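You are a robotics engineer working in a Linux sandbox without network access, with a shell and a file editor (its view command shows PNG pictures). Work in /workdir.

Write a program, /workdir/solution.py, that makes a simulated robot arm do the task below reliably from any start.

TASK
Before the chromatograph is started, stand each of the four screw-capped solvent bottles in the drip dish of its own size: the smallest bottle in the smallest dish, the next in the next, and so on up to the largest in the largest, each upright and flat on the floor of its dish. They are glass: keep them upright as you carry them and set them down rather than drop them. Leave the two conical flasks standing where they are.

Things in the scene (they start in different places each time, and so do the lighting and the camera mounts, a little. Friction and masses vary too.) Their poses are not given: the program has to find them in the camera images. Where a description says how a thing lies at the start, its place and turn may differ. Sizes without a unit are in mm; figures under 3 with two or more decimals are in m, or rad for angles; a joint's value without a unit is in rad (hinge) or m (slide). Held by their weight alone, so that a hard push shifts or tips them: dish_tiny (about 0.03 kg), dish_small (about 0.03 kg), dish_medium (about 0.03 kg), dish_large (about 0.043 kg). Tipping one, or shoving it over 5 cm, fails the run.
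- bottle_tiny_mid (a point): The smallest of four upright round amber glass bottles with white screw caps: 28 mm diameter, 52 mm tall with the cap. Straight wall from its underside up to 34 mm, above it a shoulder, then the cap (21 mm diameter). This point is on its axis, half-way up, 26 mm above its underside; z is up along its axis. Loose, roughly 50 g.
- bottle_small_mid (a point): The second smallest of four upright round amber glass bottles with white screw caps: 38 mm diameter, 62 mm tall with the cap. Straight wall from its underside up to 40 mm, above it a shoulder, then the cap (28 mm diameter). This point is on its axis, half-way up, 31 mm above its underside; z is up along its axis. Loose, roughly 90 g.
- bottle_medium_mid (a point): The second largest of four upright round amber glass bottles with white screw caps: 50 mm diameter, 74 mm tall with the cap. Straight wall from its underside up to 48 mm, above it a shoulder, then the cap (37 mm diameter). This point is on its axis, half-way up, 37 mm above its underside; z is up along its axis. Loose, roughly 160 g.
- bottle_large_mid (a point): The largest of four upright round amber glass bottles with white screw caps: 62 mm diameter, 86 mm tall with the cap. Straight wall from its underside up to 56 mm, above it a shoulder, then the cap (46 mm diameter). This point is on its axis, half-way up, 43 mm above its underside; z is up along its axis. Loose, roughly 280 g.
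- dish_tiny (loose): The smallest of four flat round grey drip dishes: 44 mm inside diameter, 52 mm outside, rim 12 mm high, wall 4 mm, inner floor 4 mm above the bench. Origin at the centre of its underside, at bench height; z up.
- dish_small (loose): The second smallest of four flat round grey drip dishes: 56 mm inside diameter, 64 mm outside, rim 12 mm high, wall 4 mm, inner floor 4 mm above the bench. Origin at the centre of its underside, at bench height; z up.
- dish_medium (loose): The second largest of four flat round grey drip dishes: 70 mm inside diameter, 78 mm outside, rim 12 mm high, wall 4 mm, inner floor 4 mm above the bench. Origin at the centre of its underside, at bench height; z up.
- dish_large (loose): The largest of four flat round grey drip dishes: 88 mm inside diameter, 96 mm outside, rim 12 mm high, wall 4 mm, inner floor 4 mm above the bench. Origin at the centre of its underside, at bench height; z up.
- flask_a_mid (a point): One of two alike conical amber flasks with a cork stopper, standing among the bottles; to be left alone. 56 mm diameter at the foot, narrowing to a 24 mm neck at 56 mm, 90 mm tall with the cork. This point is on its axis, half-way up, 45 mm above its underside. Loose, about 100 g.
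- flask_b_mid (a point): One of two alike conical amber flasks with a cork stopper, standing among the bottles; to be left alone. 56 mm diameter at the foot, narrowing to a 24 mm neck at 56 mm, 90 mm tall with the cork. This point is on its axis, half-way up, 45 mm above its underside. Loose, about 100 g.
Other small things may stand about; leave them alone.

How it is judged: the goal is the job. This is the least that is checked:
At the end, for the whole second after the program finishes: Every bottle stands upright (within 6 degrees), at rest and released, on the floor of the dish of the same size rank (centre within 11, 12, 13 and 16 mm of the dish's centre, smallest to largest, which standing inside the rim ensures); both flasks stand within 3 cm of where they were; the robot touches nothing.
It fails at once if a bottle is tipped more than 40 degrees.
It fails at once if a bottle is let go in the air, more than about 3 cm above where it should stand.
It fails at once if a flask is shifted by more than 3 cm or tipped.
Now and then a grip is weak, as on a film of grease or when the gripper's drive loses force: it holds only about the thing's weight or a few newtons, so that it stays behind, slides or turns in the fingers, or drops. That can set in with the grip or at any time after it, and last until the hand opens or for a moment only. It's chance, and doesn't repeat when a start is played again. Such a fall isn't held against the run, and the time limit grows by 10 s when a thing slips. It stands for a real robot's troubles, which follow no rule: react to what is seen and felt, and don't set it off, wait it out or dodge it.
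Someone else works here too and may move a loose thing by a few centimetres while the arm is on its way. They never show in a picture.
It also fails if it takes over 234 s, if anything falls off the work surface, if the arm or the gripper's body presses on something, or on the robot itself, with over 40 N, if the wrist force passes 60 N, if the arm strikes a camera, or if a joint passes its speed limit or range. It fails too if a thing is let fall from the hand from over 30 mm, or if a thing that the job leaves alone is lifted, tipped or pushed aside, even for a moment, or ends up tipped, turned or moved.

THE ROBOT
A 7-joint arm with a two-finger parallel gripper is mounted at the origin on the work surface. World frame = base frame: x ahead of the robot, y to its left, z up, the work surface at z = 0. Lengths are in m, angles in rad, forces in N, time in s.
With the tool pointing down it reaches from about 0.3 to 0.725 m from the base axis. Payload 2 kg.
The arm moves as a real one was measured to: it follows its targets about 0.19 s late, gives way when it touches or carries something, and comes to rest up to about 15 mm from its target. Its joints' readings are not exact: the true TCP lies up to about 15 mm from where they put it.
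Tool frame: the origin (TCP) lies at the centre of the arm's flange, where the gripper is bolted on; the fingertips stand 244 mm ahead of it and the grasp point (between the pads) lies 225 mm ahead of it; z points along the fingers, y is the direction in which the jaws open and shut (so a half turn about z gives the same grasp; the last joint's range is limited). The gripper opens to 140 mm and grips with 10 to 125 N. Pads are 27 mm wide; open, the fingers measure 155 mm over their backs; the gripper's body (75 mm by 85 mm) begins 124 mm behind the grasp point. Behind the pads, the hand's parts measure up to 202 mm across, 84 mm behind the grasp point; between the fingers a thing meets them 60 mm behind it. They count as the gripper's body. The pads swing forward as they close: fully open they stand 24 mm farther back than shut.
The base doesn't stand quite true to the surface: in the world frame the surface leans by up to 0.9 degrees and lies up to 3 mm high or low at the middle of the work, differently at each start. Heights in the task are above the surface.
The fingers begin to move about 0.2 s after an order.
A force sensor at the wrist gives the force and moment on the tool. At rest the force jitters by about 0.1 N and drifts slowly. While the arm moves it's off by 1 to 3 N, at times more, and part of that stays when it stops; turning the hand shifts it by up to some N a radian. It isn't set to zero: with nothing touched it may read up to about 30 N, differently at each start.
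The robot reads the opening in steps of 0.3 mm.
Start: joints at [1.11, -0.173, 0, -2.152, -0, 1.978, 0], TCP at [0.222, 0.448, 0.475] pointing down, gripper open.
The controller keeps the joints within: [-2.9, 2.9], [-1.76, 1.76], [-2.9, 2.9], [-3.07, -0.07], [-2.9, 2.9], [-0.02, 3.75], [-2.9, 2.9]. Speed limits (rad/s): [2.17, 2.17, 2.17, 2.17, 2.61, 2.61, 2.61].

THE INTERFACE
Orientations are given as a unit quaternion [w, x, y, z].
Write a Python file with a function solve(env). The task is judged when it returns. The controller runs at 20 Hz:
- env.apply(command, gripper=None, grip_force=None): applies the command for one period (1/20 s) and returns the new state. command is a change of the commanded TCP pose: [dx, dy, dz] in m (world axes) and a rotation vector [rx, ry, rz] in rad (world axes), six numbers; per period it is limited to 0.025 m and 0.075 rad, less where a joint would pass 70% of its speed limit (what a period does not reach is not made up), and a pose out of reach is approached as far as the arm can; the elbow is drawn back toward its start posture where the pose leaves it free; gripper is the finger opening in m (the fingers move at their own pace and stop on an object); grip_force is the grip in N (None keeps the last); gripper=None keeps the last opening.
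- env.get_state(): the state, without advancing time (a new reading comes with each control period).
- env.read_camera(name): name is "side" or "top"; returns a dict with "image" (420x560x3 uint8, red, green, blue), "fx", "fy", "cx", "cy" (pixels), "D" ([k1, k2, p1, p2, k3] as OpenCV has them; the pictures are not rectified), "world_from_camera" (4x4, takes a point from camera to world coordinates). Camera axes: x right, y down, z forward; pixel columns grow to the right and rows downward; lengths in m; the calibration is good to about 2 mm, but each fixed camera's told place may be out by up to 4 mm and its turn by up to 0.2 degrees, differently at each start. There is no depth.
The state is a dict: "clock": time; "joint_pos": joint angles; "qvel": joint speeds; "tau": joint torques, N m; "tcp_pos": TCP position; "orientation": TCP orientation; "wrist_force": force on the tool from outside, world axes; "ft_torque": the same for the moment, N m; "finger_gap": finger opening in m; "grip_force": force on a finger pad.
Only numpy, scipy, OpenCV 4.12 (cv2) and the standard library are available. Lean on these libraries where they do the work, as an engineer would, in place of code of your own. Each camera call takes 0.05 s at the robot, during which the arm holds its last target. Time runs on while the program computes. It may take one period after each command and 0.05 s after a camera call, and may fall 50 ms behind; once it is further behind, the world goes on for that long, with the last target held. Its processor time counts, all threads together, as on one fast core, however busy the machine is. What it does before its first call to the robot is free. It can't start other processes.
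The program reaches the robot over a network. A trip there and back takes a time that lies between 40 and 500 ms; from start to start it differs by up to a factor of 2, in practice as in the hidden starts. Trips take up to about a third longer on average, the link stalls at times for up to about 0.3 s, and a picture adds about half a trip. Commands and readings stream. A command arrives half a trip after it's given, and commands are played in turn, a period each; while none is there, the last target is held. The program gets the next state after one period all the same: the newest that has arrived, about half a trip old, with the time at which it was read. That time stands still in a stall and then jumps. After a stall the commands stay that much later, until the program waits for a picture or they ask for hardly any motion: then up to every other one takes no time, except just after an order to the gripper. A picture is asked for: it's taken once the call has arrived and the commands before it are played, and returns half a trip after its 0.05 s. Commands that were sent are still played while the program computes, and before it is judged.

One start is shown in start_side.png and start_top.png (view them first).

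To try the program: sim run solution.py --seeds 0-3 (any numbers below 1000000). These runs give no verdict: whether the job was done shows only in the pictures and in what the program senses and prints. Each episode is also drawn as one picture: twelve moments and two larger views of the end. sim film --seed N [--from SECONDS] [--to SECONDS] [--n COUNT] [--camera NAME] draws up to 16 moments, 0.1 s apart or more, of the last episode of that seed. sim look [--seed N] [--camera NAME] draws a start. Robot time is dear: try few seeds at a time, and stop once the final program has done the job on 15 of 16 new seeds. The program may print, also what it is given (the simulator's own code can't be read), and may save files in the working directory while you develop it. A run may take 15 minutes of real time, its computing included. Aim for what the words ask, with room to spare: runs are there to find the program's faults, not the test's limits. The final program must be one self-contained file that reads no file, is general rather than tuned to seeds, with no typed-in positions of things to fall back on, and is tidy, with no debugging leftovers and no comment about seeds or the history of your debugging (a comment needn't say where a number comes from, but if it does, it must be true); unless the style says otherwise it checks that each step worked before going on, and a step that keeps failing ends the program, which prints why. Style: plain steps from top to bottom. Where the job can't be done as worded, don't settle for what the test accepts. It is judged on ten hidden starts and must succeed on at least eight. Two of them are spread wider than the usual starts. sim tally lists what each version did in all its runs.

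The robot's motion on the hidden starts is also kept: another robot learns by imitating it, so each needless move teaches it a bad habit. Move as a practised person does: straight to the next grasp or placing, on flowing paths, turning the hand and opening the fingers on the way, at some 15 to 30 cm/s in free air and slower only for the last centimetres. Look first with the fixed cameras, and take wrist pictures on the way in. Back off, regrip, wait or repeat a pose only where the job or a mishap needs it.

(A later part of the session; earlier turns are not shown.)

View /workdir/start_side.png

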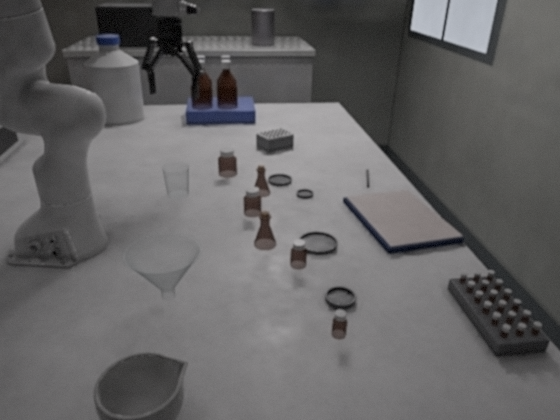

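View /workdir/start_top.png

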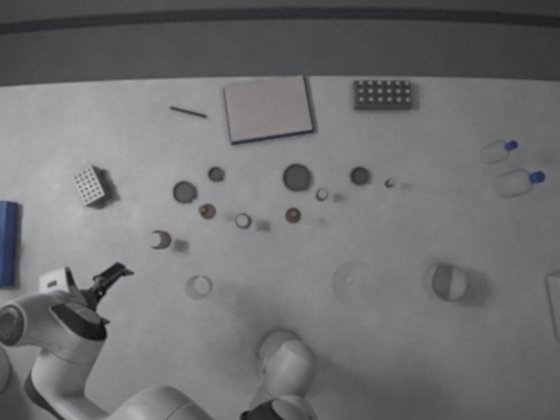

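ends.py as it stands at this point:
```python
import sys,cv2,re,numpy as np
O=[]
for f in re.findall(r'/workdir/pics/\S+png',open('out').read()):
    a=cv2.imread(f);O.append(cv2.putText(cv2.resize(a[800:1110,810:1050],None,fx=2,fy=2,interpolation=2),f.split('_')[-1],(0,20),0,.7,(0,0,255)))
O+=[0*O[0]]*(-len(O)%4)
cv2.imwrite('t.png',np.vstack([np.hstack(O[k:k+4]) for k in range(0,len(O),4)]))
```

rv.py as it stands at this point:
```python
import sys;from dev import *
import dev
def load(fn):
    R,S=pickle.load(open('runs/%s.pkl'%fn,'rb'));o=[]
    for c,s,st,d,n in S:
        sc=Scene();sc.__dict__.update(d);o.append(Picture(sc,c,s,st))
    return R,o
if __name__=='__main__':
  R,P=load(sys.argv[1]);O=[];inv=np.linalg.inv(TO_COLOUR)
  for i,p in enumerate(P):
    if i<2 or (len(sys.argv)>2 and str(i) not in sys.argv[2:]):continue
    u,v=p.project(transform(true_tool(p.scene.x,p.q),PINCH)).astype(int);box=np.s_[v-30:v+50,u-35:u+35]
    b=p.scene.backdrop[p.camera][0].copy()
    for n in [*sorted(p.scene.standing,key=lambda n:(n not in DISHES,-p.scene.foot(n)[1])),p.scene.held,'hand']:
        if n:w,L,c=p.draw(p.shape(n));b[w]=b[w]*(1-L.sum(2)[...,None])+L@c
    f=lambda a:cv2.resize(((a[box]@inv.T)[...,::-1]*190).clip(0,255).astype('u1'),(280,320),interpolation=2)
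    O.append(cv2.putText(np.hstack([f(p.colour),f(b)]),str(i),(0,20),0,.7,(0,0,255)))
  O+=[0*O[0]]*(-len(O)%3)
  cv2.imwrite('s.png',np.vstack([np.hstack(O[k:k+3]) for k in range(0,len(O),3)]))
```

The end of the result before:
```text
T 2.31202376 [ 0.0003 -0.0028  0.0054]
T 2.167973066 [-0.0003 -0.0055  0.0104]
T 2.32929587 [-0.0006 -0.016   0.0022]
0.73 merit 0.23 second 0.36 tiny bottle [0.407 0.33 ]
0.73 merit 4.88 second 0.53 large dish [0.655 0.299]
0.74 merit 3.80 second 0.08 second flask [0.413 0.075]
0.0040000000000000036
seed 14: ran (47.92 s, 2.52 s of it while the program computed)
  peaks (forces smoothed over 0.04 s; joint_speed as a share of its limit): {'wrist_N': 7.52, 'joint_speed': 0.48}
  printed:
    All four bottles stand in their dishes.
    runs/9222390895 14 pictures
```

```bash
cd /workdir; grep -nE "DBG|REC|SHOTS|AUDIT|DUMP|seed|open\(" solution.py; sim run solution.py --seeds 100-107 > out; grep -vE "drawn|printed:" out | sed 's/(forces.*limit)//'; python3 ends.py
```

View /workdir/t.png

```text
seed 100: ran (45.37 s, 2.6 s of it while the program computed)
  peaks : {'wrist_N': 5.7, 'joint_speed': 0.46}
    All four bottles stand in their dishes.
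seed 101: ran (45.28 s, 2.51 s of it while the program computed)
  peaks : {'wrist_N': 6.29, 'joint_speed': 0.43}
    All four bottles stand in their dishes.
seed 102: ran (47.73 s, 2.58 s of it while the program computed)
  peaks : {'wrist_N': 6.0, 'joint_speed': 0.44}; upsets: ['bottle_tiny was moved 26 mm at 4.4 s']
    All four bottles stand in their dishes.
seed 103: ran (48.93 s, 2.62 s of it while the program computed)
  peaks : {'wrist_N': 6.5, 'joint_speed': 0.49}; upsets: ['bottle_tiny was moved 18 mm at 4.0 s']
    All four bottles stand in their dishes.
seed 104: ran (48.43 s, 3.64 s of it while the program computed)
  peaks : {'wrist_N': 6.49, 'joint_speed': 0.41}
    All four bottles stand in their dishes.
seed 105: ran (56.58 s, 3.02 s of it while the program computed)
  peaks : {'wrist_N': 6.49, 'joint_speed': 0.4}; upsets: ['bottle_tiny was moved 29 mm at 41.6 s']
    The small bottle did not come down on the floor of its dish.
    All four bottles stand in their dishes.
seed 106: ran (63.03 s, 3.08 s of it while the program computed)
  peaks : {'wrist_N': 9.04, 'joint_speed': 0.38}
    The medium bottle slipped out of the fingers.
    The large bottle did not come down on the floor of its dish.
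    All four bottles stand in their dishes.
seed 107: ran (48.38 s, 2.65 s of it while the program computed)
  peaks : {'wrist_N': 6.1, 'joint_speed': 0.34}
    All four bottles stand in their dishes.
8 run
```

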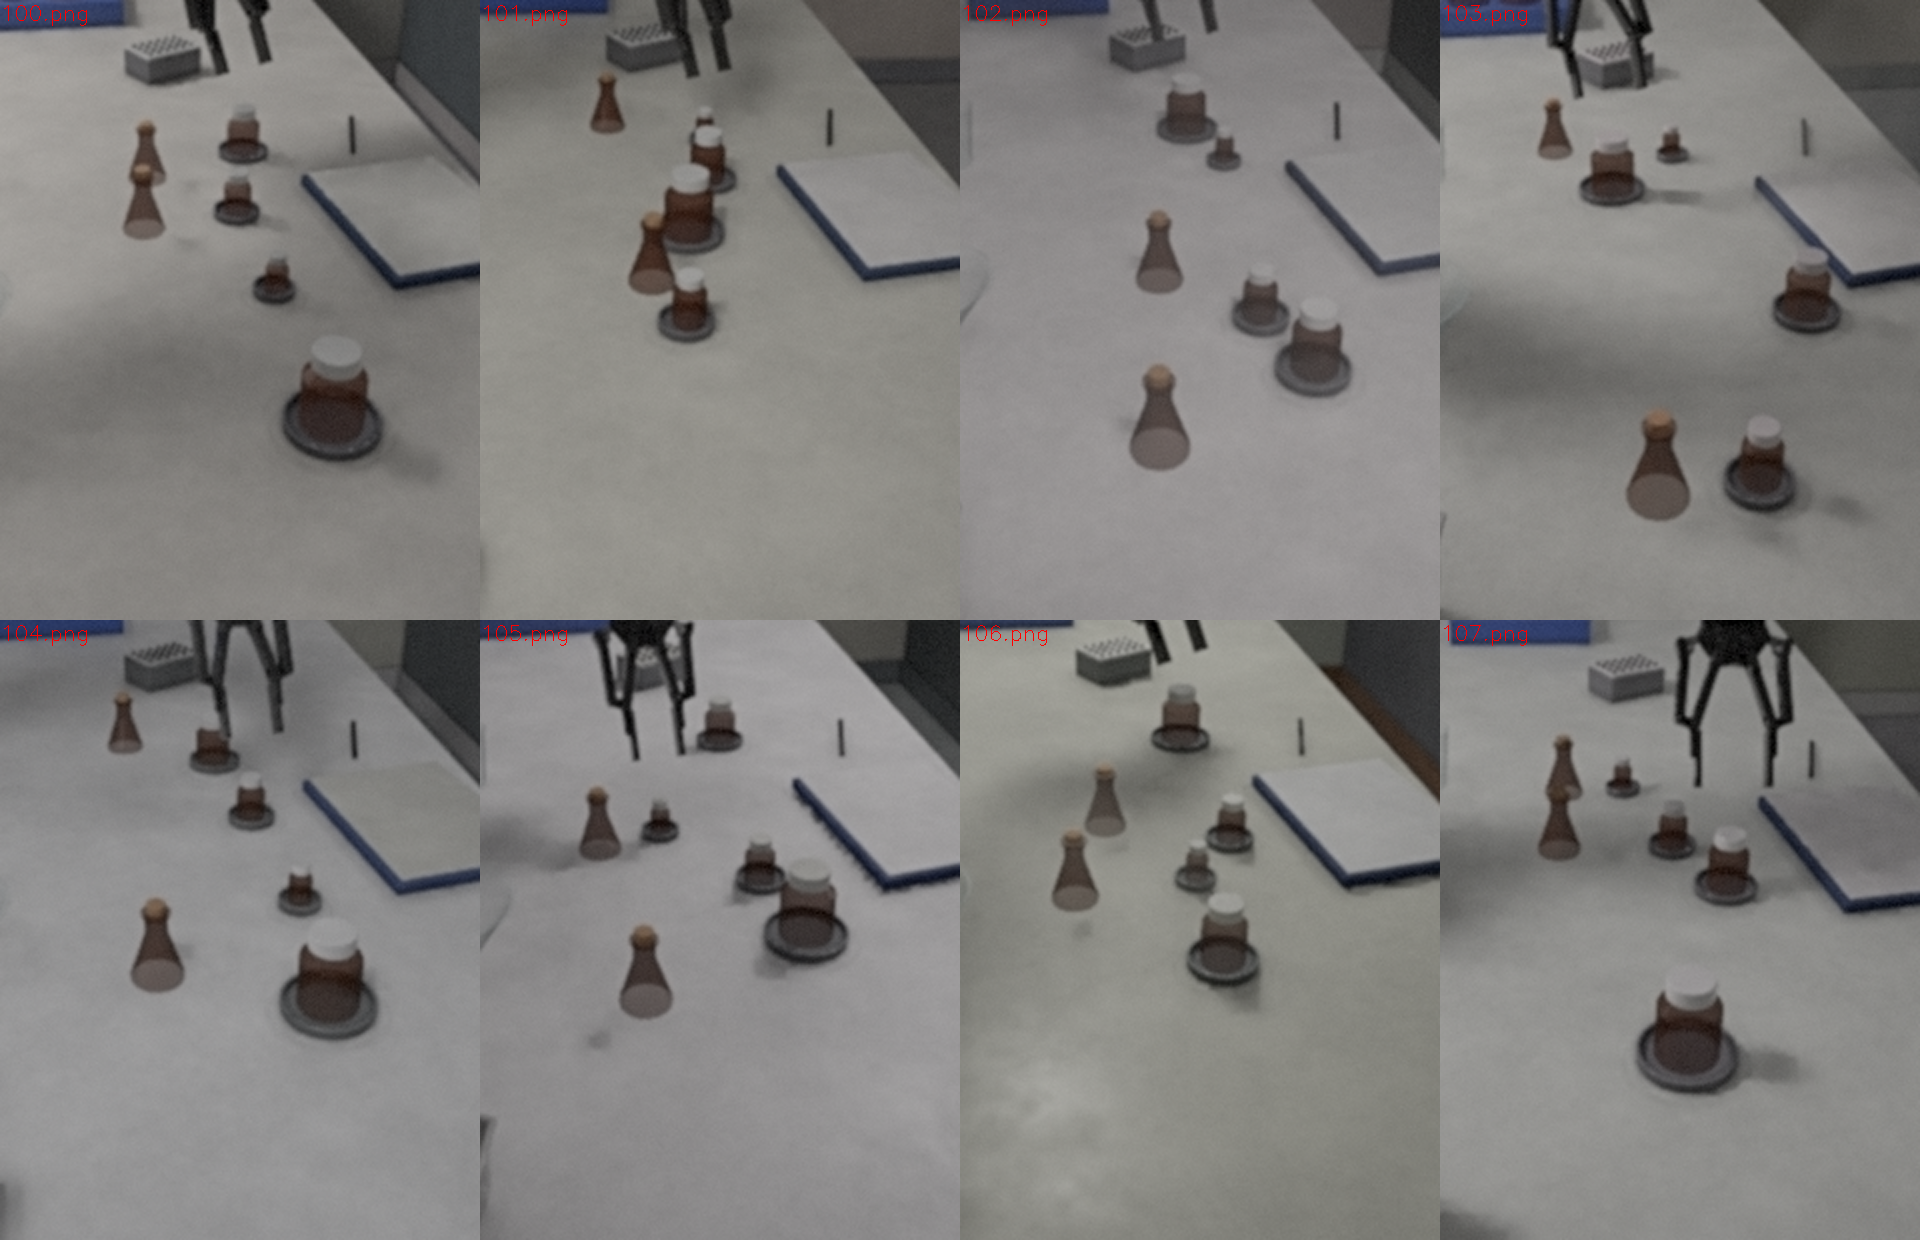

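```bash
cd /workdir; sim tally | tail -2; f=$(sim film --seed 106 --from 4 --to 49 --n 16 --camera side | grep -o '/workdir.*png'); cp $f s.png; sim run dev.py --seeds 105-106 > out; grep -v drawn out; for r in $(grep -o 'runs/[0-9]*' out); do grep -B18 -A16 -E "did not|slipped" $r.txt; done
```

View /workdir/s.png

```text
version 8, inj.py: 1 runs, on seeds 14; peak wrist force 8 N, highest fall 0 mm, largest shift of a thing to be left alone 0 mm
version 9, solution.py as it stands: 8 runs, on seeds 100-107; peak wrist force 9 N, highest fall 0 mm, largest shift of a thing to be left alone 0 mm
seed 105: ran (52.94 s, 3.05 s of it while the program computed)
  peaks (forces smoothed over 0.04 s; joint_speed as a share of its limit): {'wrist_N': 7.08, 'joint_speed': 0.39}; upsets: ['bottle_tiny was moved 29 mm at 37.8 s']
  printed:
    All four bottles stand in their dishes.
    runs/9644991473 14 pictures
      down small bottle [1.5 0.3 3.5] gap 35.1 force 41.0
      down medium bottle [-0.2 -1.2  4.3] gap 47.7 force 40.2
      down large bottle [0.8 0.1 4. ] gap 59.7 force 41.8
      where tiny bottle moved near q 0.06 m 0.00 s 2.84 best q 0.89 m 1.59 [0.022 0.02 ]
      where tiny bottle moved near q 0.06 m 0.00 s 2.84 best q 0.89 m 1.59 [0.022 0.02 ]
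      down tiny bottle [ 0.4 -0.6  0.3] gap 24.6 force 41.9
      seated? large bottle 4.0
      seated? medium bottle 1.7
      seated? small bottle 4.8
      seated? tiny bottle 4.1
seed 106: ran (55.78 s, 3.03 s of it while the program computed)
  peaks (forces smoothed over 0.04 s; joint_speed as a share of its limit): {'wrist_N': 9.76, 'joint_speed': 0.38}
  printed:
    The large bottle did not come down on the floor of its dish.
    All four bottles stand in their dishes.
    runs/9641171746 15 pictures
      down medium bottle [-1.5  1.1 -0.2] gap 48.0 force 39.8
      down small bottle [-0.7 -1.   0.8] gap 35.4 force 40.1
      down tiny bottle [-0.1 -0.5 -0.7] gap 25.3 force 40.1
      down large bottle [ 3.  -0.3  6.6] gap 59.4 force 41.2
    !! The large bottle did not come down on the floor of its dish.
      down large bottle [-1.3 -2.6  4.3] gap 59.4 force 41.2
      seated? large bottle 2.0
      seated? medium bottle 1.7
      seated? small bottle 0.9
      seated? tiny bottle 1.1
2 run
  doubt 2.3
  rest: off [-0.7  3.   0.9] sag [ 0.7 -0.3  0.8 -1.5 -2.6 -1.2]
  travel t=39.3 [ 0.432 -0.359  0.037] yaw -16 extra [0. 0.] lack 0.000 room 0.021
  gripped t=41.45 gap 59.4 force 41.6
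  rest: off [ 0.2  0.7 -0.5] sag [ 1.3  0.2 -0.3 -2.2  3.1  1.6]
  pinch-foot [ 0.2  0.8 38.8]
    upd [0. 0. 0.] [0.001 0.001 0.001] chi2 0.0
  travel t=41.5 [0.622 0.342 0.07 ] yaw 43 extra [0.02 0.02] lack 0.000 room 0.025
 look side large dish t=46.15
    fit side hand rms 0.095 vis 0.46    upd [-0.942  -1.1891] [0.3309 0.6046] chi2 3.6
  held near q 0.93 m 4.88 [4.88, 2.12, 2.8] [0.002 0.    0.004]
    fit side large dish rms 0.129 vis 0.70    upd [-0.692   1.5809] [0.3809 0.4471] chi2 13.2
    fit side large bottle rms 0.042 vis 0.37    upd [-0.3542  3.4839] [0.2716 0.3703] chi2 25.7
  doubt 2.9
  rest: off [-1.2 -1.3 -4. ] sag [ 0.4 -0.4 -3.8 -1.6  1.  -5.1]
  travel t=46.1 [0.622 0.342 0.038] yaw 43 extra [0. 0.] lack 0.000 room 0.243
  touch t=47.87 push 5.5 held_up 12.1
  down large bottle [ 3.  -0.3  6.6] gap 59.4 force 41.2
!! The large bottle did not come down on the floor of its dish.
  travel t=47.9 [0.622 0.342 0.069] yaw 43 extra [0. 0.] lack 0.000 room 0.243
 look side large dish t=49.45
    fit side hand rms 0.086 vis 0.48    upd [-0.2562 -1.2119] [0.3    0.4971] chi2 2.7
  held near q 0.95 m 5.50 [5.5, 2.17, 3.02] [0.001 0.    0.002]
    fit side large dish rms 0.124 vis 0.82    upd [-0.3538  0.557 ] [0.3622 0.3682] chi2 2.6
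    fit side large bottle rms 0.041 vis 0.43    upd [-0.0975  1.5157] [0.2721 0.3449] chi2 0.4
  doubt 2.7
 look top large dish t=50.38
    fit top hand rms 0.084 vis 0.21    upd [-0.3014  0.3407] [0.4512 0.2767] chi2 0.9
  held near q 0.90 m 4.95 [4.95, 2.57, 2.45, 1.45, 1.71, 0.81, 1.26] [-0.  0. -0.]
    fit top large bottle rms 0.072 vis 0.22    upd [2.5553 0.3498] [0.4447 0.4093] chi2 16.1
  doubt 1.9
  rest: off [1.6 0.9 4.3] sag [ 2.2  0.5  1.9  5.  -2.8 -4.1]
  travel t=50.4 [0.621 0.345 0.042] yaw 43 extra [0. 0.] lack 0.000 room 0.242
  touch t=51.92 push 5.1 held_up 9.5
  down large bottle [-1.3 -2.6  4.3] gap 59.4 force 41.2
```

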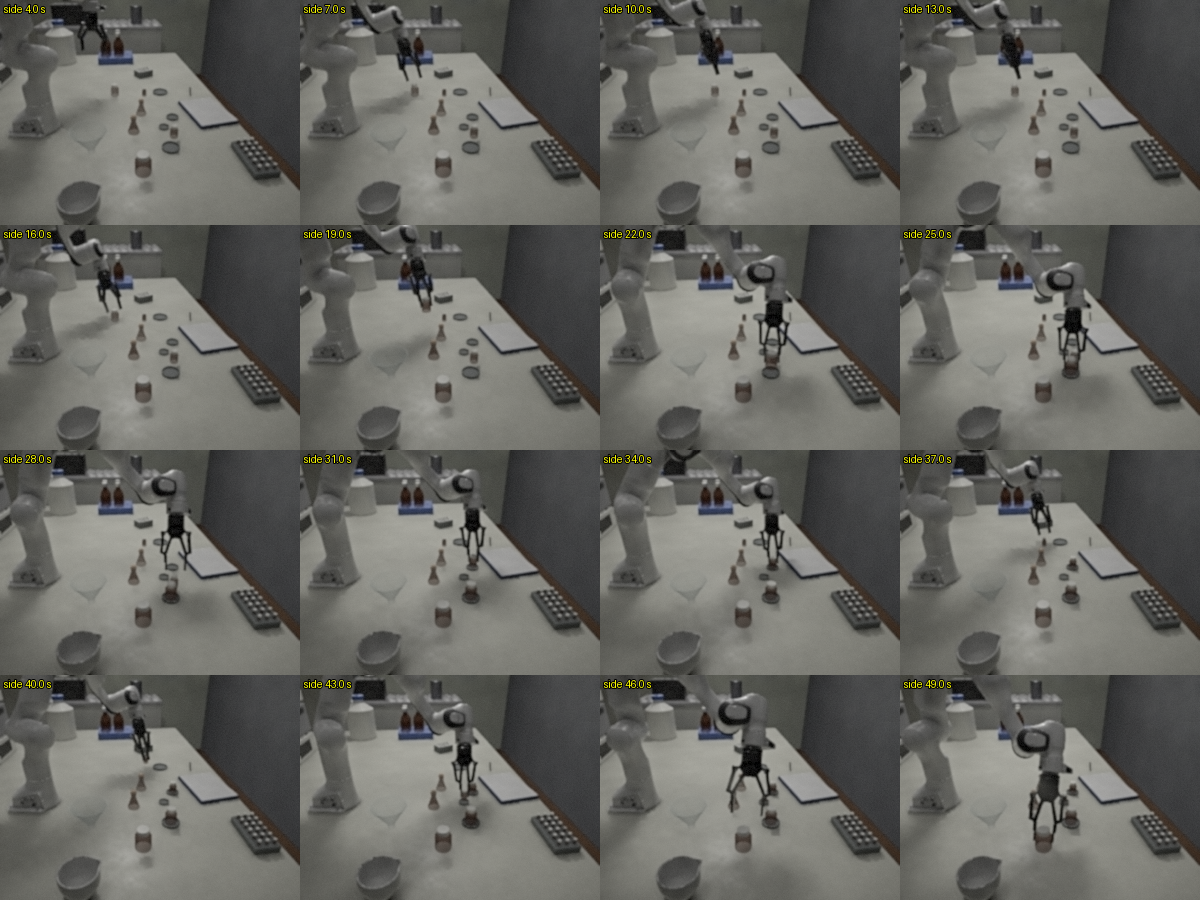

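```bash
cd /workdir; grep -vE "find|rest|travel|doubt|where" runs/9644991473.txt | cut -c1-110| head -75; python3 rv.py 9641171746; cp s.png t.png; python3 rv.py 9644991473;  grep -E "fit|down" runs/9641171746.txt | cut -c1-110
```

View /workdir/t.png

View /workdir/s.png

```text
    fit top large dish rms 0.050 vis 1.00    upd [-1.6057 -0.701 ] [0.2624 0.266 ] chi2 0.8
    fit side large dish rms 0.053 vis 1.00    upd [-1.3282  1.4282] [0.2636 0.2582] chi2 0.9
    fit top large bottle rms 0.071 vis 1.00    upd [0.9182 0.0927] [0.3035 0.3181] chi2 0.3
    fit side large bottle rms 0.186 vis 1.00    upd [-0.5598 -0.7918] [0.3867 0.5094] chi2 0.9
    fit top medium dish rms 0.040 vis 1.00    upd [ 0.1229 -0.1215] [0.2622 0.2617] chi2 0.0
    fit side medium dish rms 0.050 vis 0.73    upd [-0.1414  0.5855] [0.316 0.282] chi2 0.8
  sort [0.97 0.95 0.96 0.94] margin 0.30
  sort [0.88 0.87 0.83 0.84] margin 0.29
    fit top large bottle rms 0.073 vis 1.00    upd [ 0.0962 -0.0653] [0.3022 0.3197] chi2 0.0
    fit top medium bottle rms 0.041 vis 1.00    upd [ 0.8972 -0.3752] [0.2711 0.2648] chi2 0.3
    fit top small bottle rms 0.069 vis 1.00    upd [0.0718 0.6952] [0.3335 0.3163] chi2 0.2
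    fit top tiny bottle rms 0.034 vis 1.00    upd [ 1.1644 -0.2378] [0.2885 0.2677] chi2 0.4
    fit top large dish rms 0.052 vis 1.00    upd [-0.6285  0.0952] [0.2626 0.2676] chi2 0.2
    fit top medium dish rms 0.039 vis 1.00    upd [-0.4803 -0.0593] [0.2604 0.2615] chi2 0.1
    fit top small dish rms 0.048 vis 1.00    upd [-0.4158  0.3826] [0.2665 0.2679] chi2 0.1
    fit top tiny dish rms 0.043 vis 1.00    upd [-0.4658 -0.3591] [0.264  0.2655] chi2 0.1
    fit top first flask rms 0.044 vis 1.00    upd [-0.1562  0.052 ] [1.0051 1.005 ] chi2 0.0
    fit top second flask rms 0.037 vis 1.00    upd [ 0.179  -0.1305] [1.0043 1.0039] chi2 0.0
    fit side large bottle rms 0.061 vis 0.80    upd [ 0.013  -0.2725] [0.2734 0.2876] chi2 0.0
    fit side medium bottle rms 0.050 vis 0.90    upd [-0.3603 -0.2122] [0.269  0.2895] chi2 0.2
    fit side small bottle rms 0.045 vis 0.56    upd [0.2626 0.4423] [0.2744 0.3695] chi2 0.9
    fit side tiny bottle rms 0.047 vis 1.00    upd [-0.0938  0.2314] [0.2686 0.2833] chi2 0.0
    fit side large dish rms 0.054 vis 1.00    upd [0.5264 0.8585] [0.2628 0.259 ] chi2 2.5
    fit side medium dish rms 0.050 vis 0.71    upd [-0.3194 -0.0255] [0.3118 0.2842] chi2 0.4
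    fit side small dish rms 0.058 vis 1.00    upd [0.4249 0.0385] [0.2759 0.2691] chi2 0.7
    fit side tiny dish rms 0.075 vis 1.00    upd [ 0.2602 -0.3493] [0.3016 0.2868] chi2 1.2
    fit side first flask rms 0.068 vis 1.00    upd [-0.473   0.2001] [1.0051 1.0167] chi2 0.1
    fit side second flask rms 0.060 vis 0.94    upd [-0.4384 -0.6183] [1.0036 1.0088] chi2 0.2
    fit top hand rms 0.065 vis 0.25    upd [-0.9966  1.166 ] [0.3088 0.2728] chi2 0.5
PICK small bottle lean 28
 look side small bottle t=6.10
    fit side hand rms 0.074 vis 0.55    upd [-0.9937  2.1885] [0.2625 0.314 ] chi2 3.4
    fit side small bottle rms 0.065 vis 0.55    upd [-0.1659  0.849 ] [0.3053 0.4695] chi2 2.9
 look top small bottle t=6.97
    fit top hand rms 0.083 vis 0.29    upd [ 0.3718 -0.2042] [0.3669 0.2713] chi2 0.4
    fit top small bottle rms 0.060 vis 0.97    upd [-0.2046  0.4486] [0.3117 0.3233] chi2 1.8
  gripped t=9.13 gap 35.1 force 40.7
  pinch-foot [-1.7  1.  35.4]
    upd [0. 0. 0.] [0.001 0.001 0.001] chi2 0.0
 look side small dish t=12.92
    fit side hand rms 0.077 vis 0.60    upd [-0.6682 -0.3483] [0.2531 0.3008] chi2 0.8
  held near q 0.93 m 3.14 [3.14, 1.93, 1.84] [-0.001 -0.    -0.002]
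    fit side small dish rms 0.089 vis 0.75    upd [-0.1482 -0.0634] [0.3211 0.3197] chi2 0.2
    fit side small bottle rms 0.051 vis 0.72    upd [-0.4034 -0.8784] [0.3336 0.3941] chi2 1.9
  touch t=14.46 push 4.7 held_up 8.5
  down small bottle [1.5 0.3 3.5] gap 35.1 force 41.0
    upd [-0.0035] [0.001] chi2 3.6
PICK medium bottle lean 28
 look side medium bottle t=17.24
    fit side hand rms 0.076 vis 0.64    upd [-0.8578  0.5779] [0.2521 0.264 ] chi2 1.1
    fit side medium bottle rms 0.057 vis 0.89    upd [ 0.0073 -0.0081] [0.2734 0.3067] chi2 0.0
  gripped t=19.43 gap 47.7 force 40.2
  pinch-foot [ 3.1 -0.5 33.4]
    upd [0. 0. 0.] [0.001 0.001 0.001] chi2 0.0
 look side medium dish t=23.82
    fit side hand rms 0.095 vis 0.45    upd [ 1.5000e-03 -2.2448e+00] [0.3287 0.5685] chi2 7.0
  held near q 0.92 m 2.33 [2.33, 1.13, 1.28] [ 0. -0. -0.]
    fit side medium dish rms 0.059 vis 0.58    upd [-0.0591 -0.4124] [0.3212 0.2944] chi2 1.5
    fit side medium bottle rms 0.045 vis 0.32    upd [0.4239 0.5049] [0.2996 0.3845] chi2 1.0
  touch t=25.43 push 2.9 held_up 9.4
  down medium bottle [-0.2 -1.2  4.3] gap 47.7 force 40.2
    upd [-0.0043] [0.001] chi2 5.5
PICK large bottle lean 28
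 look side large bottle t=28.38
    fit side hand rms 0.068 vis 0.51    upd [0.0726 0.6096] [0.2578 0.2925] chi2 0.8
    fit side large bottle rms 0.063 vis 0.91    upd [0.1547 0.1256] [0.2733 0.3041] chi2 0.3
  gripped t=30.51 gap 60.0 force 41.0
  pinch-foot [ 2.   0.7 38.1]
    upd [0. 0. 0.] [0.001 0.001 0.001] chi2 0.0
 look side large dish t=34.04
    fit side hand rms 0.075 vis 0.55    upd [-0.0392  0.007 ] [0.2535 0.303 ] chi2 0.0
  held near q 0.94 m 6.09 [6.09, 2.85, 3.3] [0.001 0.    0.002]
    fit side large dish rms 0.099 vis 0.61    upd [-0.0843  0.44  ] [0.3037 0.2987] chi2 1.5
    fit side large bottle rms 0.044 vis 0.66    upd [-0.6536  0.4914] [0.2941 0.2946] chi2 1.7
  touch t=35.62 push 4.2 held_up 9.0
    fit top large dish rms 0.036 vis 1.00    upd [-0.3543 -0.2071] [0.2582 0.2586] chi2 0.0
    fit side large dish rms 0.046 vis 1.00    upd [0.0173 0.2134] [0.278  0.2585] chi2 0.0
    fit top large bottle rms 0.064 vis 1.00    upd [-0.2208  0.5636] [0.2921 0.2706] chi2 0.1
    fit side large bottle rms 0.057 vis 1.00    upd [1.0398 1.68  ] [0.2691 0.2802] chi2 0.9
    fit top medium dish rms 0.054 vis 1.00    upd [-0.217   0.3472] [0.2706 0.2699] chi2 0.1
    fit side medium dish rms 0.069 vis 1.00    upd [0.3756 0.5024] [0.2724 0.2642] chi2 1.0
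    fit top large bottle rms 0.066 vis 1.00    upd [0.0586 0.0214] [0.3013 0.274 ] chi2 0.0
    fit top medium bottle rms 0.079 vis 1.00    upd [ 0.2053 -0.24  ] [0.3718 0.2892] chi2 0.0
    fit top small bottle rms 0.053 vis 1.00    upd [ 0.8418 -0.5365] [0.2874 0.3022] chi2 0.3
    fit top tiny bottle rms 0.056 vis 1.00    upd [-0.1406 -0.094 ] [0.3299 0.31  ] chi2 0.0
    fit top large dish rms 0.037 vis 1.00    upd [-0.1742  0.211 ] [0.2592 0.2591] chi2 0.0
    fit top medium dish rms 0.052 vis 1.00    upd [-0.3145  0.2487] [0.2687 0.2693] chi2 0.1
    fit top small dish rms 0.036 vis 1.00    upd [-0.1889  0.5227] [0.2617 0.2628] chi2 0.1
    fit top tiny dish rms 0.031 vis 1.00    upd [-0.5123 -0.2846] [0.2588 0.26  ] chi2 0.1
    fit top first flask rms 0.049 vis 1.00    upd [-0.3836  0.1585] [1.006 1.006] chi2 0.0
    fit top second flask rms 0.045 vis 1.00    upd [ 0.108  -0.0391] [1.0061 1.0058] chi2 0.0
    fit side large bottle rms 0.058 vis 1.00    upd [0.1954 0.0277] [0.2684 0.2822] chi2 0.0
    fit side medium bottle rms 0.045 vis 1.00    upd [0.5768 1.3039] [0.275  0.2994] chi2 1.0
    fit side small bottle rms 0.048 vis 1.00    upd [-0.9438 -1.1758] [0.2735 0.2926] chi2 3.7
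    fit side tiny bottle rms 0.051 vis 1.00    upd [-0.2639 -0.3149] [0.2899 0.3983] chi2 0.6
    fit side large dish rms 0.046 vis 1.00    upd [-0.0257 -0.2173] [0.2788 0.2622] chi2 0.2
    fit side medium dish rms 0.071 vis 1.00    upd [0.5122 0.728 ] [0.2732 0.2661] chi2 2.9
    fit side small dish rms 0.047 vis 1.00    upd [ 0.0218 -0.1132] [0.2727 0.2643] chi2 0.1
    fit side tiny dish rms 0.048 vis 1.00    upd [0.0657 0.3627] [0.28   0.2651] chi2 1.0
    fit side first flask rms 0.066 vis 1.00    upd [-0.4642 -0.412 ] [1.0057 1.0147] chi2 0.2
    fit side second flask rms 0.056 vis 0.99    upd [-0.5909  0.1601] [1.0046 1.0187] chi2 0.2
    fit top hand rms 0.076 vis 0.24    upd [2.5579 2.3678] [0.3225 0.2754] chi2 4.2
    fit side hand rms 0.063 vis 0.45    upd [-0.3498  0.1761] [0.2589 0.2818] chi2 0.2
    fit side medium bottle rms 0.047 vis 1.00    upd [-0.0587  0.7228] [0.2706 0.3071] chi2 3.3
    fit side hand rms 0.069 vis 0.59    upd [ 0.7225 -0.5066] [0.252  0.2792] chi2 0.4
    fit side medium dish rms 0.074 vis 0.66    upd [-0.1874 -0.0298] [0.2802 0.281 ] chi2 0.3
    fit side medium bottle rms 0.046 vis 0.41    upd [-0.2643 -1.5655] [0.2898 0.309 ] chi2 3.9
  down medium bottle [-1.5  1.1 -0.2] gap 48.0 force 39.8
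    fit side hand rms 0.069 vis 0.58    upd [-0.2246  0.6539] [0.252  0.2662] chi2 0.6
    fit side small bottle rms 0.033 vis 0.49    upd [-0.5327  0.5281] [0.2609 0.2975] chi2 4.4
    fit top hand rms 0.076 vis 0.20    upd [ 0.7616 -0.2387] [0.3334 0.288 ] chi2 1.2
    fit top small bottle rms 0.053 vis 0.55    upd [ 0.143  -0.1081] [0.4059 0.5048] chi2 0.1
    fit side hand rms 0.074 vis 0.60    upd [ 0.2077 -0.0051] [0.2536 0.314 ] chi2 0.1
    fit side small dish rms 0.108 vis 0.81    upd [0.032  0.6079] [0.3372 0.3407] chi2 2.5
    fit side small bottle rms 0.042 vis 0.70    upd [-0.7577  0.4193] [0.2982 0.3453] chi2 2.2
  down small bottle [-0.7 -1.   0.8] gap 35.4 force 40.1
    fit side hand rms 0.064 vis 0.53    upd [ 0.762 -0.36 ] [0.2563 0.2825] chi2 1.7
    fit side tiny bottle rms 0.087 vis 1.00    upd [-0.1559  0.7338] [0.2886 0.4463] chi2 2.4
    fit side hand rms 0.070 vis 0.60    upd [0.3014 0.185 ] [0.2524 0.2838] chi2 0.2
    fit side tiny dish rms 0.070 vis 0.89    upd [-0.0471  0.2581] [0.3043 0.2941] chi2 0.6
    fit side tiny bottle rms 0.041 vis 0.73    upd [-0.4965 -1.5292] [0.3118 0.3634] chi2 5.0
  down tiny bottle [-0.1 -0.5 -0.7] gap 25.3 force 40.1
    fit side hand rms 0.085 vis 0.56    upd [-0.3701  0.3882] [0.2536 0.2744] chi2 0.2
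    fit side large bottle rms 0.052 vis 1.00    upd [ 0.0887 -0.5417] [0.2648 0.2763] chi2 2.1
    fit side hand rms 0.095 vis 0.46    upd [-0.942  -1.1891] [0.3309 0.6046] chi2 3.6
    fit side large dish rms 0.129 vis 0.70    upd [-0.692   1.5809] [0.3809 0.4471] chi2 13.2
    fit side large bottle rms 0.042 vis 0.37    upd [-0.3542  3.4839] [0.2716 0.3703] chi2 25.7
  down large bottle [ 3.  -0.3  6.6] gap 59.4 force 41.2
!! The large bottle did not come down on the floor of its dish.
    fit side hand rms 0.086 vis 0.48    upd [-0.2562 -1.2119] [0.3    0.4971] chi2 2.7
    fit side large dish rms 0.124 vis 0.82    upd [-0.3538  0.557 ] [0.3622 0.3682] chi2 2.6
    fit side large bottle rms 0.041 vis 0.43    upd [-0.0975  1.5157] [0.2721 0.3449] chi2 0.4
    fit top hand rms 0.084 vis 0.21    upd [-0.3014  0.3407] [0.4512 0.2767] chi2 0.9
    fit top large bottle rms 0.072 vis 0.22    upd [2.5553 0.3498] [0.4447 0.4093] chi2 16.1
  down large bottle [-1.3 -2.6  4.3] gap 59.4 force 41.2
    fit side hand rms 0.085 vis 0.59    upd [ 0.0121 -0.0056] [0.2673 0.2923] chi2 0.0
    fit side large bottle rms 0.039 vis 0.70    upd [-0.1397  0.0807] [0.2647 0.3007] chi2 0.0
```

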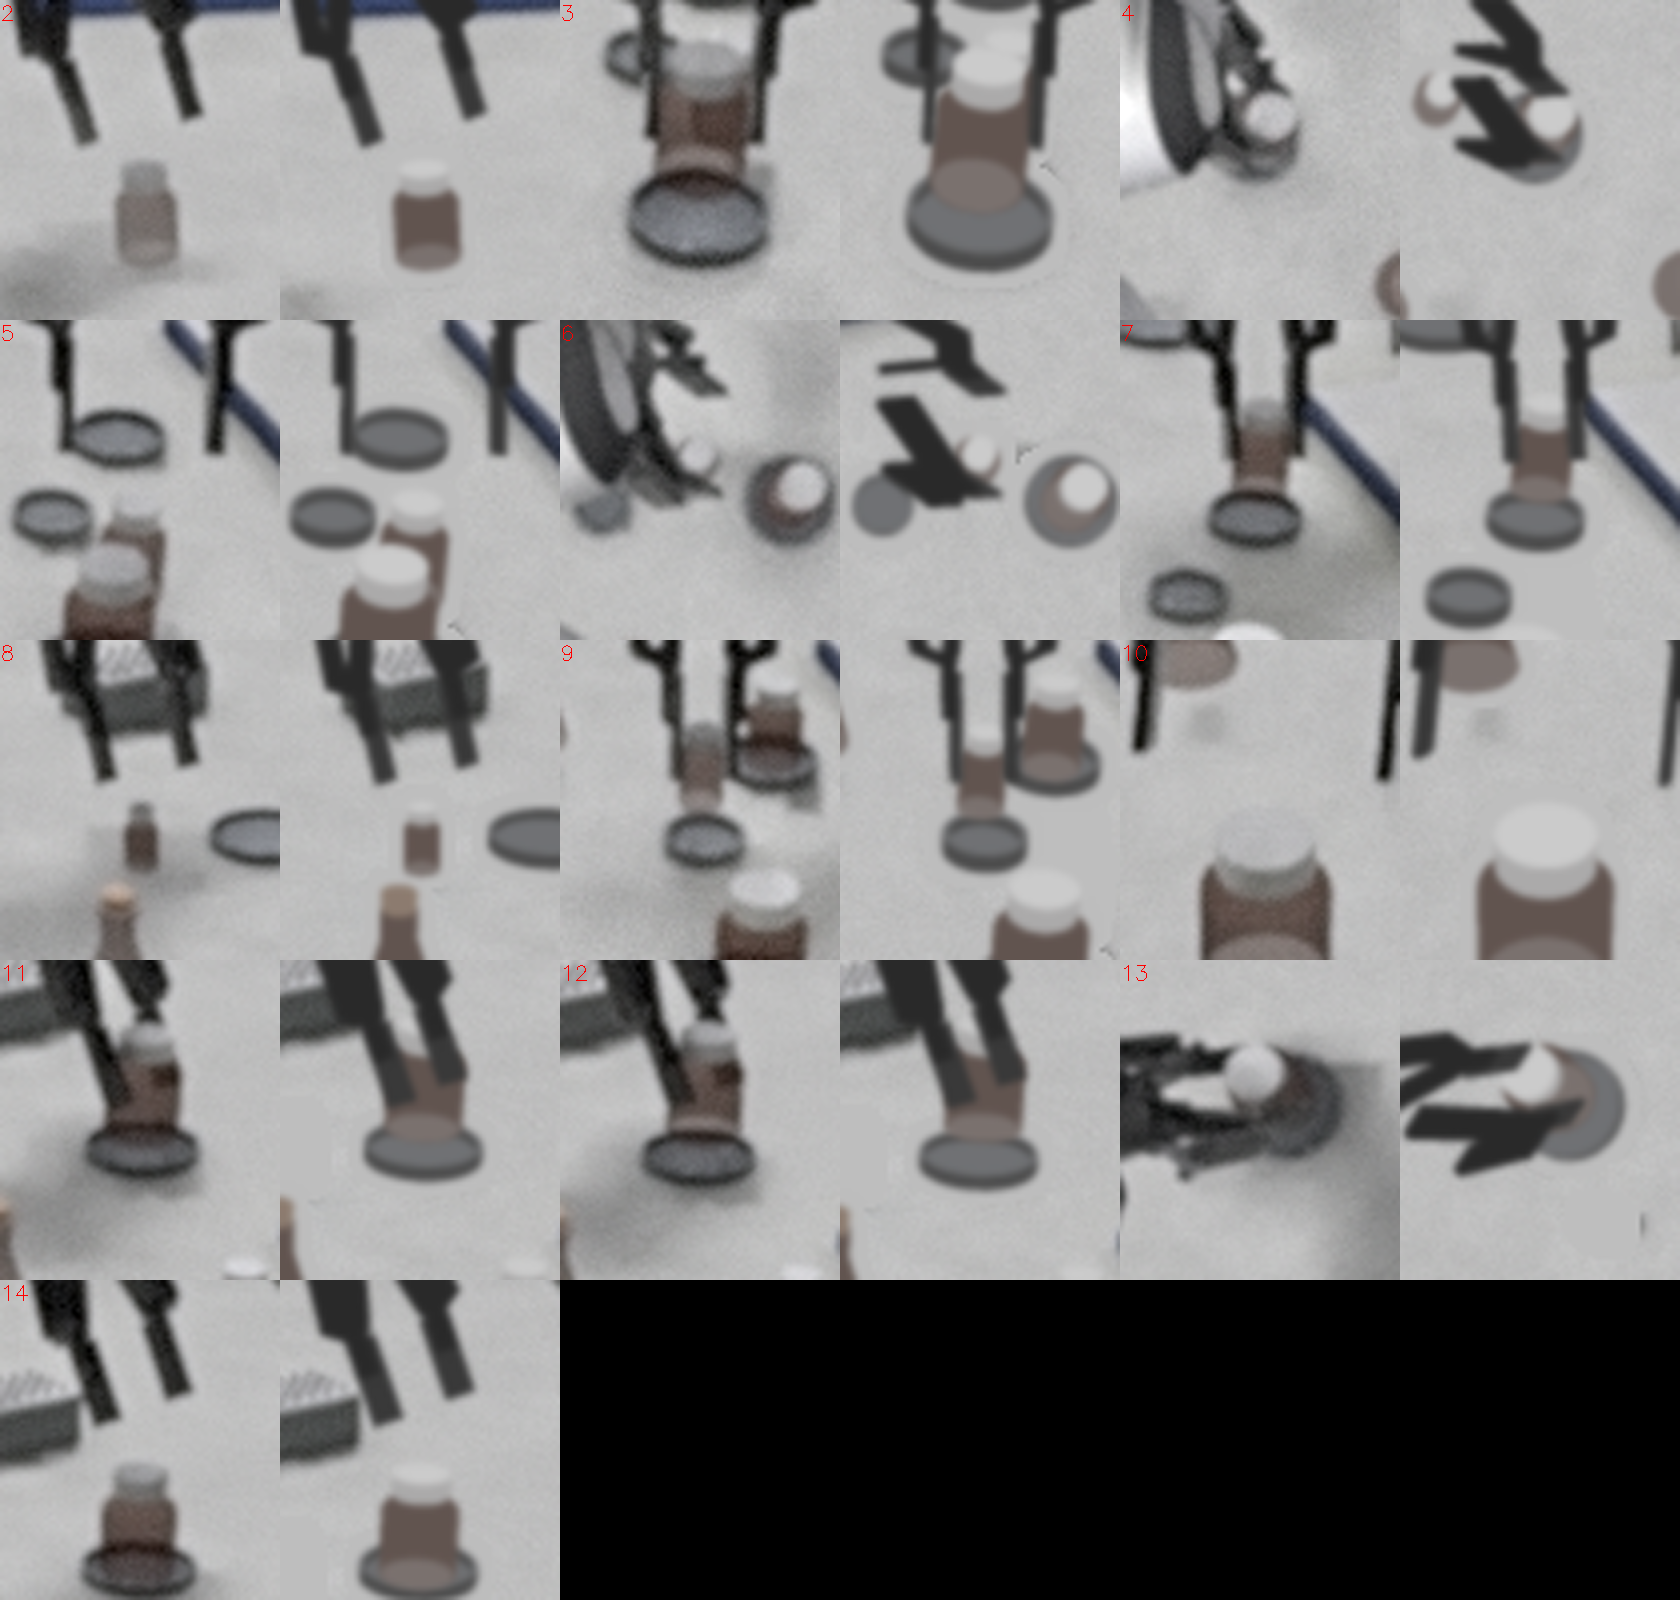

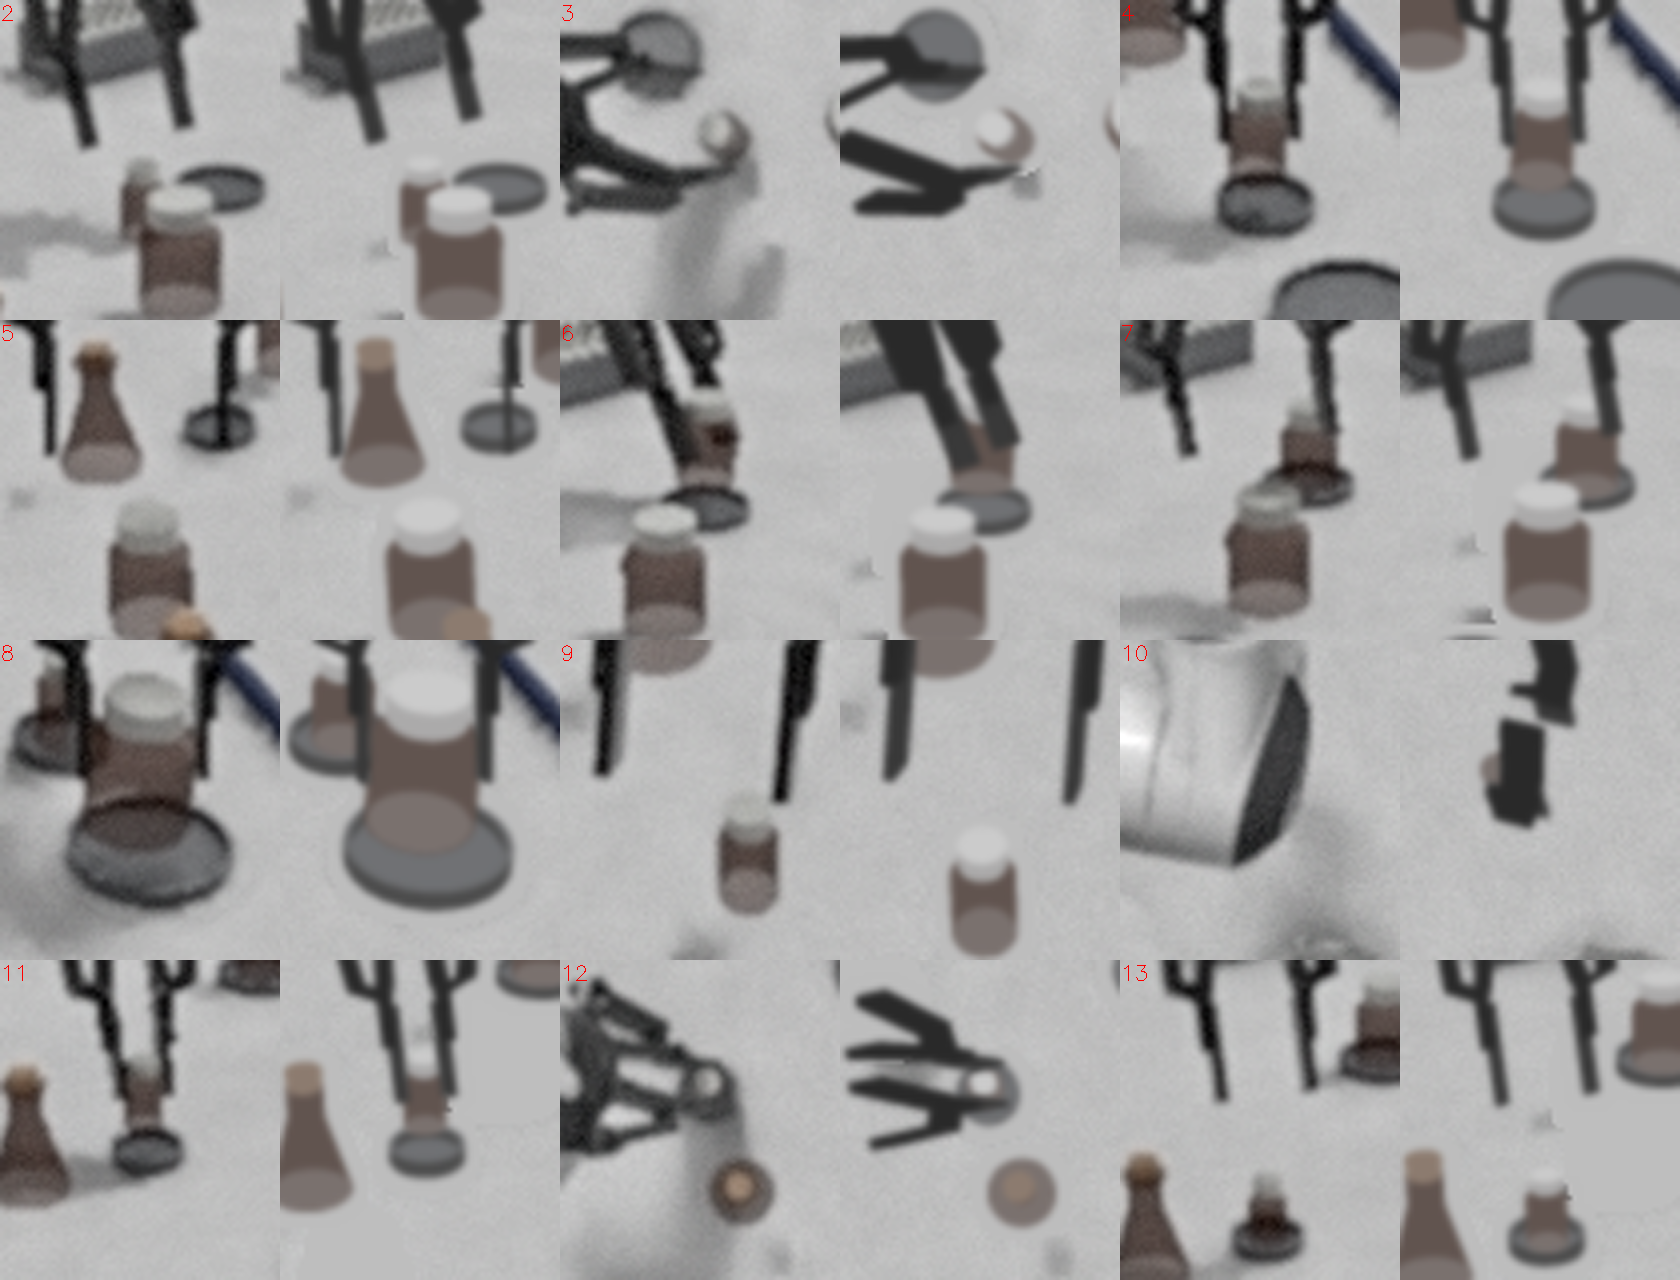

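```bash
cd /workdir; cat > rp.py <<'E'
from dev import *
from builtins import print
import dev,glob,re,multiprocessing as mp
np.set_printoptions(precision=1,suppress=True,linewidth=220)
def extract(f):
    R,S=pickle.load(open(f[:-4]+'.pkl','rb'));T=open(f).read();ev=[];cur=[]
    sc=Scene();P=[Picture(sc,c,s,st) for c,s,st,_,_ in S];up=sc.update
    def update(h,z,n):
        if len(z)==2:
            p,name=cur;ev.append(('m',p.camera,{k:v for k,v in p.shot.items() if k!='image'},p.q,name,z,n-(1 if name in FLASKS else .25)**2*np.eye(2),P.index(p)>1))
        return up(h,z,n)
    sc.update=update;m=Picture.measure
    def meas(p,name,reach=3):cur[:]=p,name;return m(p,name,reach)
    Picture.measure=meas
    survey(sc,P[:2]);del ev[:6];ev[:0]=[('put',n,sc.foot(n)[:2],.02) for n in SIZE];k=1
    at=lambda t:min((r[0] for r in R),key=lambda s:abs(s['clock']-t))['joint_pos']
    for l in T.splitlines():
        if l.startswith('PICK'):name=' '.join(l.split()[1:3]);lean=np.radians(float(l.split()[-1]))
        if l.startswith(' look'):
            k+=1;p=P[k];tg=' '.join(l.split()[2:4])
            if p.camera=='side':sc.reset(PLAY,0,.0015);ev.append(('play',))
            p.measure('hand',6);v,pl=whereabouts(sc,[p],tg)
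            if v=='moved' and p.camera=='side':sc.put(tg,pl,.005);ev.append(('put',tg,pl,.005))
            if not(sc.held and p.camera=='top'):p.measure(tg)
            if sc.held:p.measure(sc.held)
        if 'gripped' in l:q=at(float(re.search(r't=([\d.]+)',l)[1]));ev.append(('grip',name,q,lean));grip(sc,name,q,lean,.001)
        if 'touch t' in l:q=at(float(re.search(r't=([\d.]+)',l)[1]))
        if l.startswith('  down') and sc.held:
            ev.append(('down',name,q));down(sc,name,q)
        if 'did not' in l:break
    Picture.measure=m
    return ev
def grip(sc,name,q,lean,s):
    f=lambda x:transform(np.linalg.inv(true_tool(x,q)),sc.foot(name,x))*(1,0,1)
    sc.reset(HELD,f(sc.x),.05);sc.update(lambda x:x[HELD]-f(x),np.zeros(3),np.eye(3)*s**2)
    sc.held,sc.held_tilt=name,turn([0,lean,0])@np.diag([1.,-1,-1]);del sc.standing[name]
def down(sc,name,q):
    f=lambda x:transform(true_tool(x,q),x[HELD]);h=lambda x:f(x)[2:]-sc.foot(BOTTLES[name].dish,x)[2]-FLOOR
    r=h(sc.x)[0],sc.doubt(lambda x:f(x)-sc.foot(BOTTLES[name].dish,x));sc.update(h,np.zeros(1),np.eye(1)*1e-6);sc.put(name,f(sc.x)[:2],.003,FLOOR);sc.held=None;return r
def ekf(a):
    hh,dish,held,heldtop,play,g,hand=a;o=[]
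    for ev in EV:
        sc=Scene();sc.reset(PLAY,0,play/1e3)
        for e in ev:
            if e[0]=='put':sc.put(*e[1:])
            if e[0]=='play':sc.reset(PLAY,0,play/1e3)
            if e[0]=='grip':grip(sc,*e[1:],g/1e3)
            if e[0]=='down':o.append(down(sc,*e[1:]))
            if e[0]=='m':
                p=Picture.__new__(Picture);_,p.camera,p.shot,p.q,n,z,N,late=e;p.scene=sc
                fl=1 if n in FLASKS else (hand if n=='hand' else .3) if not sc.held else hh if n=='hand' else dish if n in DISHES else held if p.camera=='side' else heldtop
                sc.update(lambda x:p.project(p.anchor(n,x),x),z,N+fl**2*np.eye(2))
    o=1e3*np.array(o);return '%s mean %.2f rms %.2f doubt %.1f worst %s %s'%(a,o[:,0].mean(),np.sqrt((o[:,0]**2).mean()),o[:,1].mean(),np.sort(o[:,0])[:2],np.sort(o[:,0])[-5:])
fs=sorted(glob.glob('runs/7*.txt')+glob.glob('runs/96*.txt'))
EV=mp.Pool(4).map(extract,fs);print(len(fs))
A=[(.25,.25,.25,.25,1.5,1,.25)]+[(hh,.7,held,1.5,play,1,hand) for hh in(.6,1.5) for held in(.3,.8,2) for play in(.6,1.5) for hand in(.3,.7)]
print('\n'.join(mp.Pool(4).map(ekf,A)))
E
time OMP_NUM_THREADS=1 python3 rp.py
```

```text
12
(0.25, 0.25, 0.25, 0.25, 1.5, 1, 0.25) mean 0.59 rms 1.87 doubt 2.6 worst [-3.2 -2.5] [3.4 3.6 3.7 4.2 6.8]
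(0.6, 0.7, 0.3, 1.5, 0.6, 1, 0.3) mean 0.60 rms 1.51 doubt 2.0 worst [-2.1 -1.9] [2.9 3.  3.3 3.4 4.7]
(0.6, 0.7, 0.3, 1.5, 0.6, 1, 0.7) mean 0.48 rms 1.36 doubt 2.1 worst [-2.1 -2. ] [2.8 2.8 3.1 3.1 3.5]
(0.6, 0.7, 0.3, 1.5, 1.5, 1, 0.3) mean 0.43 rms 1.56 doubt 2.7 worst [-3.1 -2.4] [3.  3.2 3.3 3.3 4.2]
(0.6, 0.7, 0.3, 1.5, 1.5, 1, 0.7) mean 0.39 rms 1.54 doubt 2.8 worst [-3.3 -2.3] [3.  3.1 3.3 3.3 4.2]
(0.6, 0.7, 0.8, 1.5, 0.6, 1, 0.3) mean 0.83 rms 1.45 doubt 2.1 worst [-1.2 -1. ] [2.8 3.  3.  3.4 3.7]
(0.6, 0.7, 0.8, 1.5, 0.6, 1, 0.7) mean 0.81 rms 1.40 doubt 2.1 worst [-1.3 -1. ] [2.7 2.8 3.2 3.4 3.4]
(0.6, 0.7, 0.8, 1.5, 1.5, 1, 0.3) mean 0.87 rms 1.64 doubt 2.8 worst [-1.7 -1.6] [3.1 3.3 3.3 3.9 4.4]
(0.6, 0.7, 0.8, 1.5, 1.5, 1, 0.7) mean 0.79 rms 1.53 doubt 2.8 worst [-1.9 -1.7] [2.8 2.9 3.3 3.6 4.3]
(0.6, 0.7, 2, 1.5, 0.6, 1, 0.3) mean 1.07 rms 1.74 doubt 2.1 worst [-1.7 -1.5] [3.4 3.5 3.7 3.9 3.9]
(0.6, 0.7, 2, 1.5, 0.6, 1, 0.7) mean 1.04 rms 1.68 doubt 2.2 worst [-1.7 -1.2] [3.1 3.3 3.5 3.6 3.8]
(0.6, 0.7, 2, 1.5, 1.5, 1, 0.3) mean 1.23 rms 2.03 doubt 2.8 worst [-2.  -1.3] [3.6 4.4 4.4 4.4 4.5]
(0.6, 0.7, 2, 1.5, 1.5, 1, 0.7) mean 1.14 rms 1.90 doubt 2.9 worst [-1.6 -1.3] [3.7 4.  4.1 4.2 4.3]
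(1.5, 0.7, 0.3, 1.5, 0.6, 1, 0.3) mean 0.54 rms 1.46 doubt 2.1 worst [-2.1 -1.8] [2.9 3.  3.2 3.2 4.4]
(1.5, 0.7, 0.3, 1.5, 0.6, 1, 0.7) mean 0.45 rms 1.34 doubt 2.1 worst [-2.1 -1.8] [2.7 2.8 3.  3.2 3.2]
(1.5, 0.7, 0.3, 1.5, 1.5, 1, 0.3) mean 0.38 rms 1.55 doubt 2.8 worst [-3.1 -2.4] [3.1 3.2 3.4 3.4 3.8]
(1.5, 0.7, 0.3, 1.5, 1.5, 1, 0.7) mean 0.39 rms 1.54 doubt 2.9 worst [-3.2 -2.5] [3.  3.1 3.3 3.5 3.8]
(1.5, 0.7, 0.8, 1.5, 0.6, 1, 0.3) mean 0.74 rms 1.34 doubt 2.1 worst [-1.1 -1. ] [2.2 2.5 3.  3.4 3.5]
(1.5, 0.7, 0.8, 1.5, 0.6, 1, 0.7) mean 0.75 rms 1.32 doubt 2.2 worst [-1.3 -1. ] [2.5 2.6 2.8 3.3 3.5]
(1.5, 0.7, 0.8, 1.5, 1.5, 1, 0.3) mean 0.73 rms 1.45 doubt 2.8 worst [-1.8 -1.6] [2.7 3.1 3.3 3.3 3.6]
(1.5, 0.7, 0.8, 1.5, 1.5, 1, 0.7) mean 0.72 rms 1.41 doubt 2.9 worst [-1.9 -1.6] [2.7 2.9 3.3 3.4 3.4]
(1.5, 0.7, 2, 1.5, 0.6, 1, 0.3) mean 0.98 rms 1.64 doubt 2.1 worst [-1.8 -1.5] [2.9 3.4 3.5 3.6 3.9]
(1.5, 0.7, 2, 1.5, 0.6, 1, 0.7) mean 0.99 rms 1.60 doubt 2.2 worst [-1.8 -1.2] [3.1 3.1 3.2 3.5 3.9]
(1.5, 0.7, 2, 1.5, 1.5, 1, 0.3) mean 1.10 rms 1.78 doubt 2.9 worst [-1.8 -1.4] [3.  3.7 3.7 3.8 3.9]
(1.5, 0.7, 2, 1.5, 1.5, 1, 0.7) mean 1.09 rms 1.71 doubt 2.9 worst [-1.4 -1.3] [2.9 3.4 3.6 3.8 3.8]

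real	0m38.275s
user	2m16.970s
sys	0m1.807s
```

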